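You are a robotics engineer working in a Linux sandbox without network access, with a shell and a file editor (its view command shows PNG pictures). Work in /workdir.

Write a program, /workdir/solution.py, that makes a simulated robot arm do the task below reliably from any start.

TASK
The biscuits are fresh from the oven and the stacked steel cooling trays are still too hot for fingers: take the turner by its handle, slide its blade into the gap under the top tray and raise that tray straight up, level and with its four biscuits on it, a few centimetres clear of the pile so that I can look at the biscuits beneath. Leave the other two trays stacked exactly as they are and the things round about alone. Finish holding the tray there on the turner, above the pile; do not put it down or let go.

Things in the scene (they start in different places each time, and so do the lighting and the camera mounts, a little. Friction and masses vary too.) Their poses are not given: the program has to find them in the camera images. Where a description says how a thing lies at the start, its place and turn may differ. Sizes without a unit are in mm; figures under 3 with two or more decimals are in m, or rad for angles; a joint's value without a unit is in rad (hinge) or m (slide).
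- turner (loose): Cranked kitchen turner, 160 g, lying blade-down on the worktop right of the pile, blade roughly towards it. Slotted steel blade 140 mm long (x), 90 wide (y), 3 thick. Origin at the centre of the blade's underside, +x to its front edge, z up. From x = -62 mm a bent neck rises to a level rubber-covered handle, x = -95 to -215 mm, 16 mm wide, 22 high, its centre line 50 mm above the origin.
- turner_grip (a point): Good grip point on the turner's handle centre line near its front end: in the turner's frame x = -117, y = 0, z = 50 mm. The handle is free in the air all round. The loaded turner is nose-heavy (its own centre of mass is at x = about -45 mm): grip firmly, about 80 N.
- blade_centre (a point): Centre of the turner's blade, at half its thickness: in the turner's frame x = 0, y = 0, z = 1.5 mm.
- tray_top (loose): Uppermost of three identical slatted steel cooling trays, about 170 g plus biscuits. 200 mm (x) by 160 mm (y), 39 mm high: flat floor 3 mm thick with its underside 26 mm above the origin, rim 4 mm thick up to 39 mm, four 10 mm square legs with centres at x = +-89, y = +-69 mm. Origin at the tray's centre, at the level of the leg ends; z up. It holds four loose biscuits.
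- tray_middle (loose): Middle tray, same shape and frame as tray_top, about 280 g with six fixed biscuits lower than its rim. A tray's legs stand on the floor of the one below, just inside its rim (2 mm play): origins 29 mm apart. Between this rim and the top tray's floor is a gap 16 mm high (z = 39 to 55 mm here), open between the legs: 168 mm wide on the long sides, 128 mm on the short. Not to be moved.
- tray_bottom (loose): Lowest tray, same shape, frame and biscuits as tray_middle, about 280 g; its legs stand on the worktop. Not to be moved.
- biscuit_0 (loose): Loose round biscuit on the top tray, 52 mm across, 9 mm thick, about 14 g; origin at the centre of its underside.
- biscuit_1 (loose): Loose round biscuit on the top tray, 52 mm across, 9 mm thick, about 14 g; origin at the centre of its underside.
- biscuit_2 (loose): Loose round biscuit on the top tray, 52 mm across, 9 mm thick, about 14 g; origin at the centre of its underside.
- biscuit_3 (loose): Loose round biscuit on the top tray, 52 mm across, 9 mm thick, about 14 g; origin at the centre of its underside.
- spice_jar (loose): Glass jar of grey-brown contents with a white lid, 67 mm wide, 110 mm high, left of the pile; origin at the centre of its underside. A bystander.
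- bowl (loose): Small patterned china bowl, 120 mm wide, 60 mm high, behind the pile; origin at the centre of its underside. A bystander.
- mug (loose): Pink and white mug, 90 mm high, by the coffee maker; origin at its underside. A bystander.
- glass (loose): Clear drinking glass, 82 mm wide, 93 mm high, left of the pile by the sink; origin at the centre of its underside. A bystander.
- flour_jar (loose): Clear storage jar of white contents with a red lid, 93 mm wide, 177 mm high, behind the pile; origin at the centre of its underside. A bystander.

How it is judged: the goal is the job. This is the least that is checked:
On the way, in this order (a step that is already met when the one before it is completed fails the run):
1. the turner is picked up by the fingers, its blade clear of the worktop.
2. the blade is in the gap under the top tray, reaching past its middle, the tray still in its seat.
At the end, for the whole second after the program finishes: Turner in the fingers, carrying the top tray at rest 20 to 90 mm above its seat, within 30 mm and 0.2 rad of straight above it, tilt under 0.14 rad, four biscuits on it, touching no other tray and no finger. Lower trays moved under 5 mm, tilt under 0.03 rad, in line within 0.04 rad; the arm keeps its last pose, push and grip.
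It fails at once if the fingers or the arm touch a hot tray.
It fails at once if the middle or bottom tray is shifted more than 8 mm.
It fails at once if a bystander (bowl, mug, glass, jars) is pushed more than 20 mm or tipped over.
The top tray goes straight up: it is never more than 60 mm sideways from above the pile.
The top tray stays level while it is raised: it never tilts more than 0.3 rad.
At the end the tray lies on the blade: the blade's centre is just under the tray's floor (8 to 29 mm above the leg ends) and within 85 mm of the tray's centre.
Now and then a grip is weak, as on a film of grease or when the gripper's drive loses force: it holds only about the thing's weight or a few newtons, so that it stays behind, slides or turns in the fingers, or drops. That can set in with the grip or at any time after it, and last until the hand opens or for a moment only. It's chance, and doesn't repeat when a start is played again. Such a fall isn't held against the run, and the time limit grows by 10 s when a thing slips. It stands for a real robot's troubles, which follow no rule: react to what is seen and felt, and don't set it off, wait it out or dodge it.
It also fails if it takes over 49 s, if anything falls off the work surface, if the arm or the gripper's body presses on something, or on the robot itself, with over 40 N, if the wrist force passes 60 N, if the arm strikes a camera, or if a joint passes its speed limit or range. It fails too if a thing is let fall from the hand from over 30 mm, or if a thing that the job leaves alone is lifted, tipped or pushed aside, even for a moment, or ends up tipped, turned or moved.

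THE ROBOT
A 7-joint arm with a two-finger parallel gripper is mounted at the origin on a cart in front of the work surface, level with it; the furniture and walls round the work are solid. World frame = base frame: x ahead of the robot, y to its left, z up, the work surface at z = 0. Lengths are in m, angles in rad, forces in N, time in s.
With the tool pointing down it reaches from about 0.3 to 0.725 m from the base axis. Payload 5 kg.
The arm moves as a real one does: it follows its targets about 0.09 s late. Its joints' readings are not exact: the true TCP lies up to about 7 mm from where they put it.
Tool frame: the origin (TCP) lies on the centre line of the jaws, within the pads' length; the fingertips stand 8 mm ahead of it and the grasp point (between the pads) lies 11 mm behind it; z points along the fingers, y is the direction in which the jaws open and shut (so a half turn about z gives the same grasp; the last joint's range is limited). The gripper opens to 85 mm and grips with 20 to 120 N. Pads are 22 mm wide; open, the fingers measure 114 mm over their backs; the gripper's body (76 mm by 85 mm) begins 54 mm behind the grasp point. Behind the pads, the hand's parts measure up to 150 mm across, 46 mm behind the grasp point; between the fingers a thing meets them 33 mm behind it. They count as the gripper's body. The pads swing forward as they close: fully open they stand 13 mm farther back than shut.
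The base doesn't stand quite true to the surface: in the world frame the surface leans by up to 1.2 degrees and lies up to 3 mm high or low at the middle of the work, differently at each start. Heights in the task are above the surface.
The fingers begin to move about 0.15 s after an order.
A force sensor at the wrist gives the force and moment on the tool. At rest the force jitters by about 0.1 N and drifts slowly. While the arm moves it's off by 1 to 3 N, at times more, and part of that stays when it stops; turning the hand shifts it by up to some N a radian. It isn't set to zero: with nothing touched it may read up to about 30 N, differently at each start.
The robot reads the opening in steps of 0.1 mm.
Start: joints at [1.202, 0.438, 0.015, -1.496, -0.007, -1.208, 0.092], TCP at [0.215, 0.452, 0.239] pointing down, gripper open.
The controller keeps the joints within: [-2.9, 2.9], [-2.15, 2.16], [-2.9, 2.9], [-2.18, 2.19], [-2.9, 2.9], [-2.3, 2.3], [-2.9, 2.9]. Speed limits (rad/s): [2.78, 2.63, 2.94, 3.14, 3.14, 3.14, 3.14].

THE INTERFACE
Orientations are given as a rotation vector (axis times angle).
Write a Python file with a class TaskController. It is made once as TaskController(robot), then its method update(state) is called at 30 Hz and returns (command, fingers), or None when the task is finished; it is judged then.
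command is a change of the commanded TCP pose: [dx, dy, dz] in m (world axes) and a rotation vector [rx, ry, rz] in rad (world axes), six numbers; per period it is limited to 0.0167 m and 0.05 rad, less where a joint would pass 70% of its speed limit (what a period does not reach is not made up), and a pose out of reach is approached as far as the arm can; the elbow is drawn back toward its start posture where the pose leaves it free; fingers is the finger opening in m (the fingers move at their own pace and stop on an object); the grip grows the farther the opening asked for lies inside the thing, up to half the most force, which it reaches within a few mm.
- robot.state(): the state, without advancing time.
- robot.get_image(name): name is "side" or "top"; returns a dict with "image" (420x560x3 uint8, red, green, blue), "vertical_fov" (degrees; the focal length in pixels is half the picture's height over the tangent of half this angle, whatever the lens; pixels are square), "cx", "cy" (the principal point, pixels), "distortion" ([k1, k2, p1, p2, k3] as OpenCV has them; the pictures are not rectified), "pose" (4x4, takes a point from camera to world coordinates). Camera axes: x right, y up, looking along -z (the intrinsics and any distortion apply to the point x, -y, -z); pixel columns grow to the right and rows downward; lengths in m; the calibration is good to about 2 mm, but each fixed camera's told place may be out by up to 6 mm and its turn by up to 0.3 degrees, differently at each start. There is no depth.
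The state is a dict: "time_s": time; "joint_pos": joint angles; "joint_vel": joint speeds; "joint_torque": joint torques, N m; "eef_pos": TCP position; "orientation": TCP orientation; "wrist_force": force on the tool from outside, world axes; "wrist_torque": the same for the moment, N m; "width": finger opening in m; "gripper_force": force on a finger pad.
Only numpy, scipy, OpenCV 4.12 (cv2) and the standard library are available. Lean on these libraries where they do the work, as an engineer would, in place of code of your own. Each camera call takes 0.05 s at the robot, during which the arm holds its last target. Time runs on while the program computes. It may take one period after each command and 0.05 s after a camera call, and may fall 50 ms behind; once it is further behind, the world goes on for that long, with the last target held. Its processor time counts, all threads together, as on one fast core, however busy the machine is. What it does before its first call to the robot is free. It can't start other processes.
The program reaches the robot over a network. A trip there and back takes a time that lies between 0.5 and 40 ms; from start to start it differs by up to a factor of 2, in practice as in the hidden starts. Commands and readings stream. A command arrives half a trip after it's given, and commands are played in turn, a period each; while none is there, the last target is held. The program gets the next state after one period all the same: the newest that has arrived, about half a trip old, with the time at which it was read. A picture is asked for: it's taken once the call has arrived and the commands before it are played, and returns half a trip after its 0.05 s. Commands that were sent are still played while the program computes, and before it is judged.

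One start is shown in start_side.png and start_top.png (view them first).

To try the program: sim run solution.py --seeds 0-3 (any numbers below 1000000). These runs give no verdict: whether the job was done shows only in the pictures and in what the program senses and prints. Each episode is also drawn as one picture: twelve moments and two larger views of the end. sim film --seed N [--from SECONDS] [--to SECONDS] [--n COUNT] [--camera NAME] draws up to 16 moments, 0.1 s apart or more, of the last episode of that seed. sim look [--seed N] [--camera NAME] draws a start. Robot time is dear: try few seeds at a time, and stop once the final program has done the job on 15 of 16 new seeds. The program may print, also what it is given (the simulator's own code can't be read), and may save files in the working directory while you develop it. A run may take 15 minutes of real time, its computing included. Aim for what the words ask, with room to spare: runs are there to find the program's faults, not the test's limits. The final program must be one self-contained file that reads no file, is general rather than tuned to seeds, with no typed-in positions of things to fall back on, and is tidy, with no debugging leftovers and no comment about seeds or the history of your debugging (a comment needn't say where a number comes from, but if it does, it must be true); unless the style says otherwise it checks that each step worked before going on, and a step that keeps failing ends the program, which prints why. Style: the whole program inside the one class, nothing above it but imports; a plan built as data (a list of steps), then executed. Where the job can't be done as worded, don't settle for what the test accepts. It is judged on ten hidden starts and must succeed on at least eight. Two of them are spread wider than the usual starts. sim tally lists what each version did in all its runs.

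View /workdir/start_side.png

View /workdir/start_top.png

```bash
cd /workdir; ls -la; sim --help; sim run --help; sim look --help; sim film --help; nproc; python3 -c "import cv2,scipy,numpy;print(cv2.__version__,scipy.__version__,numpy.__version__)"
```

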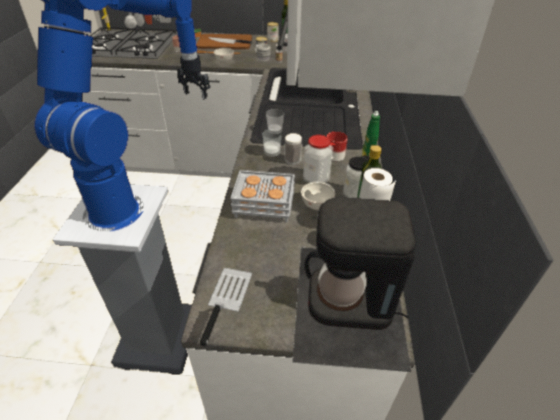

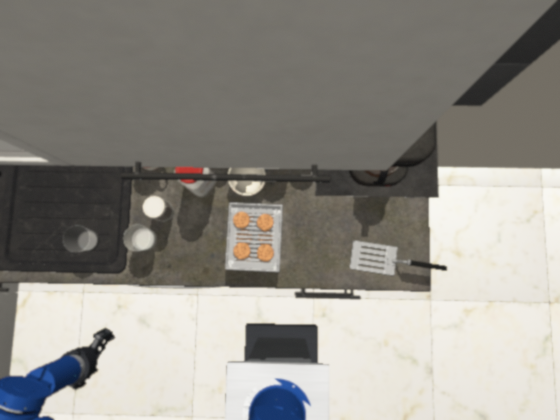

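```text
total 556
drwxr-xr-x  3 agent agent   4096 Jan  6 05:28 .
drwxr-xr-x 23 root  root    4096 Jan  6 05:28 ..
drwxr-xr-x  2 agent agent   4096 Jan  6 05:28 pics
-rw-r--r--  1 agent agent 327731 Jan  1  1970 start_side.png
-rw-r--r--  1 agent agent 223038 Jan  1  1970 start_top.png
usage: sim [-h] {run,look,film,tally} ...

positional arguments:
  {run,look,film,tally}

options:
  -h, --help            show this help message and exit
usage: sim run [-h] [--seeds SEEDS] [--film] program

positional arguments:
  program

options:
  -h, --help     show this help message and exit
  --seeds SEEDS
  --film
usage: sim look [-h] [--seed SEED] [--camera CAMERA]

options:
  -h, --help       show this help message and exit
  --seed SEED
  --camera CAMERA
usage: sim film [-h] [--seed SEED] [--from START] [--to STOP] [--n N]
                [--camera CAMERA]

options:
  -h, --help       show this help message and exit
  --seed SEED
  --from START
  --to STOP
  --n N
  --camera CAMERA
4
4.12.0 1.16.1 2.3.5
```

```bash
cd /workdir; mkdir -p data; cat > cap.py <<'E'
import numpy as np, pickle, time, os
class TaskController:
    def __init__(s, robot):
        s.r=robot
        d={n:[robot.get_image(n) for _ in range(2)] for n in('side','top')}
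        d['state']=robot.state()
        k=len(os.listdir('data'))
        pickle.dump(d,open('data/c%d_%d.pkl'%(k,os.getpid()),'wb'))
        np.set_printoptions(precision=4,suppress=True)
        print(k,d['state'])
        for n in('side','top'): print({a:b for a,b in d[n][0].items() if a!='image'})
    def update(s,st): return None
E
sim run cap.py --seeds 0-7; ls data pics
```

```text
seed 0: ran (1.6 s)
  peaks (forces smoothed over 0.04 s; joint_speed as a share of its limit): {'wrist_N': 0.03, 'joint_speed': 0.0}
  printed:
    2 {'time_s': 0.2917, 'joint_pos': array([ 1.2023,  0.4381,  0.0151, -1.4968, -0.0067, -1.208 ,  0.0917]), 'joint_vel': array([ 0.0034,  0.0011, -0.002 , -0.0035,  0.0004,  0.0006,  0.0018]), 'joint_torque': array([ -0.0786, -52.924 ,  -3.6449,  18.8258,  -1.1521,  -0.0361,
            -0.018 ]), 'eef_pos': array([0.2145, 0.4513, 0.2388]), 'orientation': array([ 2.6552,  1.6779, -0.0018]), 'wrist_force': array([ 2.4788,  4.3834, -7.6737]), 'wrist_torque': array([ 0.1015, -0.1294, -0.0603]), 'gripper_force': 0.0, 'width': 0.085358}
    {'vertical_fov': 55.38642547773229, 'cx': 283.8319001453745, 'cy': 205.16561835246216, 'distortion': array([-0.0373,  0.    ,  0.    ,  0.    ,  0.    ]), 'pose': array([[ 0.9995, -0.0038,  0.0315,  0.6565],
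           [ 0.026 ,  0.6654, -0.746 , -0.9978],
           [-0.0181,  0.7465,  0.6652,  0.9526],
           [ 0.    ,  0.    ,  0.    ,  1.    ]])}
    {'vertical_fov': 51.202196611698525, 'cx': 278.6691780613122, 'cy': 206.4313993676598, 'distortion': array([0.0067, 0.    , 0.    , 0.    , 0.    ]), 'pose': array([[ 0.0026,  0.9917, -0.1285,  0.4669],
           [-1.    ,  0.0014, -0.0094, -0.0101],
           [-0.0091,  0.1285,  0.9917,  1.3866],
           [ 0.    ,  0.    ,  0.    ,  1.    ]])}
seed 1: ran (1.6 s)
  peaks (forces smoothed over 0.04 s; joint_speed as a share of its limit): {'wrist_N': 0.05, 'joint_speed': 0.0}
  printed:
    0 {'time_s': 0.2917, 'joint_pos': array([ 1.2023,  0.4381,  0.0151, -1.4968, -0.0067, -1.208 ,  0.0917]), 'joint_vel': array([-0.0006, -0.0009, -0.0004, -0.0003, -0.0017, -0.0012,  0.0018]), 'joint_torque': array([ -0.9156, -75.7783,  -3.7663,  28.3574,  -1.18  ,   0.0494,
             0.0253]), 'eef_pos': array([0.2145, 0.4513, 0.2388]), 'orientation': array([ 2.6552,  1.6779, -0.0018]), 'wrist_force': array([ 0.6379, -4.4249, -1.927 ]), 'wrist_torque': array([-0.0584,  0.024 , -0.0598]), 'gripper_force': 0.0, 'width': 0.085358}
    {'vertical_fov': 55.38642547773229, 'cx': 283.8319001453745, 'cy': 205.16561835246216, 'distortion': array([-0.0373,  0.    ,  0.    ,  0.    ,  0.    ]), 'pose': array([[ 0.9984, -0.0167,  0.054 ,  0.69  ],
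           [ 0.0504,  0.6952, -0.717 , -0.9811],
           [-0.0256,  0.7186,  0.695 ,  0.984 ],
           [ 0.    ,  0.    ,  0.    ,  1.    ]])}
    {'vertical_fov': 51.202196611698525, 'cx': 278.6691780613122, 'cy': 206.4313993676598, 'distortion': array([0.0067, 0.    , 0.    , 0.    , 0.    ]), 'pose': array([[-0.0191,  0.9959, -0.0879,  0.4891],
           [-0.9998, -0.0185,  0.0077, -0.0039],
           [ 0.0061,  0.0881,  0.9961,  1.3815],
           [ 0.    ,  0.    ,  0.    ,  1.    ]])}
seed 2: ran (1.62 s)
  peaks (forces smoothed over 0.04 s; joint_speed as a share of its limit): {'wrist_N': 0.03, 'joint_speed': 0.0}
  printed:
    1 {'time_s': 0.3, 'joint_pos': array([ 1.2023,  0.4382,  0.0151, -1.4968, -0.0067, -1.208 ,  0.0917]), 'joint_vel': array([-0.0019,  0.0011, -0.0031, -0.0017,  0.0012,  0.0006,  0.0046]), 'joint_torque': array([  0.118 , -77.8107,  -3.6496,  18.8223,  -1.1376,  -0.0521,
             0.0045]), 'eef_pos': array([0.2145, 0.4513, 0.2388]), 'orientation': array([ 2.6552,  1.6778, -0.0018]), 'wrist_force': array([-0.1053, -1.7218, -6.5305]), 'wrist_torque': array([ 0.0588,  0.0741, -0.0251]), 'gripper_force': 0.0, 'width': 0.085358}
    {'vertical_fov': 55.38642547773229, 'cx': 283.8319001453745, 'cy': 205.16561835246216, 'distortion': array([-0.0373,  0.    ,  0.    ,  0.    ,  0.    ]), 'pose': array([[ 0.9994, -0.0156,  0.0296,  0.6754],
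           [ 0.0326,  0.6563, -0.7538, -1.0007],
           [-0.0076,  0.7543,  0.6565,  0.9651],
           [ 0.    ,  0.    ,  0.    ,  1.    ]])}
    {'vertical_fov': 51.202196611698525, 'cx': 278.6691780613122, 'cy': 206.4313993676598, 'distortion': array([0.0067, 0.    , 0.    , 0.    , 0.    ]), 'pose': array([[-0.0292,  0.9913, -0.1287,  0.4475],
           [-0.9994, -0.0316, -0.0165, -0.0324],
           [-0.0204,  0.1281,  0.9915,  1.4067],
           [ 0.    ,  0.    ,  0.    ,  1.    ]])}
seed 3: ran (1.61 s)
  peaks (forces smoothed over 0.04 s; joint_speed as a share of its limit): {'wrist_N': 0.03, 'joint_speed': 0.0}
  printed:
    3 {'time_s': 0.3, 'joint_pos': array([ 1.2023,  0.4381,  0.0151, -1.4968, -0.0067, -1.208 ,  0.0917]), 'joint_vel': array([ 0.0001, -0.0036,  0.0028,  0.0003, -0.001 , -0.0007, -0.    ]), 'joint_torque': array([  1.0361, -77.6376,  -3.2128,  18.8213,  -1.0748,  -0.0414,
             0.0385]), 'eef_pos': array([0.2145, 0.4512, 0.2388]), 'orientation': array([ 2.6552,  1.6778, -0.0017]), 'wrist_force': array([2.1084, 0.052 , 0.2297]), 'wrist_torque': array([-0.0048, -0.0248, -0.0158]), 'gripper_force': 0.0, 'width': 0.085358}
    {'vertical_fov': 55.38642547773229, 'cx': 283.8319001453745, 'cy': 205.16561835246216, 'distortion': array([-0.0373,  0.    ,  0.    ,  0.    ,  0.    ]), 'pose': array([[ 0.9983, -0.0587,  0.0039,  0.6365],
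           [ 0.0425,  0.6733, -0.7382, -0.9952],
           [ 0.0407,  0.737 ,  0.6746,  0.9682],
           [ 0.    ,  0.    ,  0.    ,  1.    ]])}
    {'vertical_fov': 51.202196611698525, 'cx': 278.6691780613122, 'cy': 206.4313993676598, 'distortion': array([0.0067, 0.    , 0.    , 0.    , 0.    ]), 'pose': array([[-0.0123,  0.9912, -0.1316,  0.4399],
           [-0.9999, -0.0135, -0.0083, -0.0214],
           [-0.01  ,  0.1315,  0.9913,  1.3972],
           [ 0.    ,  0.    ,  0.    ,  1.    ]])}
seed 4: ran (1.61 s)
  peaks (forces smoothed over 0.04 s; joint_speed as a share of its limit): {'wrist_N': 0.03, 'joint_speed': 0.0}
  printed:
    6 {'time_s': 0.3, 'joint_pos': array([ 1.2023,  0.4381,  0.0151, -1.4968, -0.0067, -1.208 ,  0.0917]), 'joint_vel': array([ 0.001 ,  0.0005,  0.0002,  0.0014,  0.0003, -0.0037,  0.0013]), 'joint_torque': array([ -0.6255, -51.8413,  -3.6192,  19.0289,  -1.1834,   0.0398,
            -0.0014]), 'eef_pos': array([0.2145, 0.4513, 0.2388]), 'orientation': array([ 2.6552,  1.6779, -0.0017]), 'wrist_force': array([-5.3035, -0.5901, -1.6259]), 'wrist_torque': array([ 0.0075,  0.1726, -0.0547]), 'gripper_force': 0.0, 'width': 0.085358}
    {'vertical_fov': 55.38642547773229, 'cx': 283.8319001453745, 'cy': 205.16561835246216, 'distortion': array([-0.0373,  0.    ,  0.    ,  0.    ,  0.    ]), 'pose': array([[ 0.9989, -0.0353,  0.032 ,  0.6744],
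           [ 0.0476,  0.6849, -0.7271, -0.9774],
           [ 0.0038,  0.7278,  0.6858,  0.9905],
           [ 0.    ,  0.    ,  0.    ,  1.    ]])}
    {'vertical_fov': 51.202196611698525, 'cx': 278.6691780613122, 'cy': 206.4313993676598, 'distortion': array([0.0067, 0.    , 0.    , 0.    , 0.    ]), 'pose': array([[-0.0327,  0.9923, -0.1191,  0.4846],
           [-0.9994, -0.0314,  0.0124, -0.0023],
           [ 0.0086,  0.1195,  0.9928,  1.3805],
           [ 0.    ,  0.    ,  0.    ,  1.    ]])}
seed 5: ran (1.62 s)
  peaks (forces smoothed over 0.04 s; joint_speed as a share of its limit): {'wrist_N': 0.05, 'joint_speed': 0.0}
  printed:
    4 {'time_s': 0.3083, 'joint_pos': array([ 1.2023,  0.4381,  0.0151, -1.4968, -0.0067, -1.208 ,  0.0917]), 'joint_vel': array([-0.0003,  0.0001,  0.0011,  0.0027,  0.002 ,  0.0013, -0.0027]), 'joint_torque': array([ -0.0975, -53.2501,  -3.7421,  28.0955,  -1.1352,  -0.053 ,
             0.0127]), 'eef_pos': array([0.2145, 0.4513, 0.2388]), 'orientation': array([ 2.6552,  1.6779, -0.0018]), 'wrist_force': array([ 0.9696, -5.3681, -1.0681]), 'wrist_torque': array([-0.324 , -0.1129,  0.2316]), 'gripper_force': 0.0, 'width': 0.085358}
    {'vertical_fov': 55.38642547773229, 'cx': 283.8319001453745, 'cy': 205.16561835246216, 'distortion': array([-0.0373,  0.    ,  0.    ,  0.    ,  0.    ]), 'pose': array([[ 0.9983, -0.0257,  0.0518,  0.685 ],
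           [ 0.056 ,  0.6527, -0.7555, -1.0088],
           [-0.0144,  0.7572,  0.6531,  0.952 ],
           [ 0.    ,  0.    ,  0.    ,  1.    ]])}
    {'vertical_fov': 51.202196611698525, 'cx': 278.6691780613122, 'cy': 206.4313993676598, 'distortion': array([0.0067, 0.    , 0.    , 0.    , 0.    ]), 'pose': array([[-0.0198,  0.9905, -0.1361,  0.4434],
           [-0.9997, -0.0217, -0.0129, -0.0311],
           [-0.0157,  0.1358,  0.9906,  1.4049],
           [ 0.    ,  0.    ,  0.    ,  1.    ]])}
seed 6: ran (1.62 s)
  peaks (forces smoothed over 0.04 s; joint_speed as a share of its limit): {'wrist_N': 0.01, 'joint_speed': 0.0}
  printed:
    5 {'time_s': 0.3083, 'joint_pos': array([ 1.2023,  0.4381,  0.0151, -1.4968, -0.0067, -1.208 ,  0.0917]), 'joint_vel': array([-0.0014,  0.002 ,  0.0017, -0.0006,  0.0001,  0.0021, -0.0026]), 'joint_torque': array([ -0.8115, -76.5777,  -3.7837,  28.3703,  -1.1544,   0.0122,
            -0.0396]), 'eef_pos': array([0.2145, 0.4513, 0.2388]), 'orientation': array([ 2.6552,  1.6779, -0.0018]), 'wrist_force': array([-2.3897,  6.0275,  0.6384]), 'wrist_torque': array([ 0.1464,  0.0608, -0.0004]), 'gripper_force': 0.0, 'width': 0.085358}
    {'vertical_fov': 55.38642547773229, 'cx': 283.8319001453745, 'cy': 205.16561835246216, 'distortion': array([-0.0373,  0.    ,  0.    ,  0.    ,  0.    ]), 'pose': array([[ 0.9993, -0.0188,  0.0338,  0.673 ],
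           [ 0.0377,  0.6715, -0.7401, -0.9956],
           [-0.0088,  0.7408,  0.6717,  0.9835],
           [ 0.    ,  0.    ,  0.    ,  1.    ]])}
    {'vertical_fov': 51.202196611698525, 'cx': 278.6691780613122, 'cy': 206.4313993676598, 'distortion': array([0.0067, 0.    , 0.    , 0.    , 0.    ]), 'pose': array([[ 0.0237,  0.9939, -0.1079,  0.4707],
           [-0.9997,  0.023 , -0.0081, -0.0306],
           [-0.0056,  0.108 ,  0.9941,  1.4114],
           [ 0.    ,  0.    ,  0.    ,  1.    ]])}
seed 7: ran (1.59 s)
  peaks (forces smoothed over 0.04 s; joint_speed as a share of its limit): {'wrist_N': 0.04, 'joint_speed': 0.0}
  printed:
    7 {'time_s': 0.2833, 'joint_pos': array([ 1.2023,  0.4382,  0.0151, -1.4968, -0.0067, -1.208 ,  0.0917]), 'joint_vel': array([ 0.0021, -0.0002, -0.0007, -0.0003,  0.0011, -0.0013,  0.0004]), 'joint_torque': array([  0.4299, -53.4183,  -3.551 ,  18.7673,  -1.0921,  -0.0265,
            -0.0094]), 'eef_pos': array([0.2145, 0.4513, 0.2388]), 'orientation': array([ 2.6552,  1.6778, -0.0017]), 'wrist_force': array([ 1.2642, -4.2406,  0.3313]), 'wrist_torque': array([-0.1049, -0.0249,  0.0023]), 'gripper_force': 0.0, 'width': 0.085358}
    {'vertical_fov': 55.38642547773229, 'cx': 283.8319001453745, 'cy': 205.16561835246216, 'distortion': array([-0.0373,  0.    ,  0.    ,  0.    ,  0.    ]), 'pose': array([[ 0.9982, -0.0554,  0.0249,  0.6491],
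           [ 0.0549,  0.647 , -0.7605, -1.0215],
           [ 0.026 ,  0.7605,  0.6488,  0.9405],
           [ 0.    ,  0.    ,  0.    ,  1.    ]])}
    {'vertical_fov': 51.202196611698525, 'cx': 278.6691780613122, 'cy': 206.4313993676598, 'distortion': array([0.0067, 0.    , 0.    , 0.    , 0.    ]), 'pose': array([[-0.0159,  0.9926, -0.1208,  0.4546],
           [-0.9998, -0.0146,  0.0111, -0.0188],
           [ 0.0093,  0.1209,  0.9926,  1.3759],
           [ 0.    ,  0.    ,  0.    ,  1.    ]])}
8 run
data:
c0_869.pkl
c1_872.pkl
c2_868.pkl
c3_870.pkl
c4_911.pkl
c5_914.pkl
c6_908.pkl
c7_917.pkl

pics:
```

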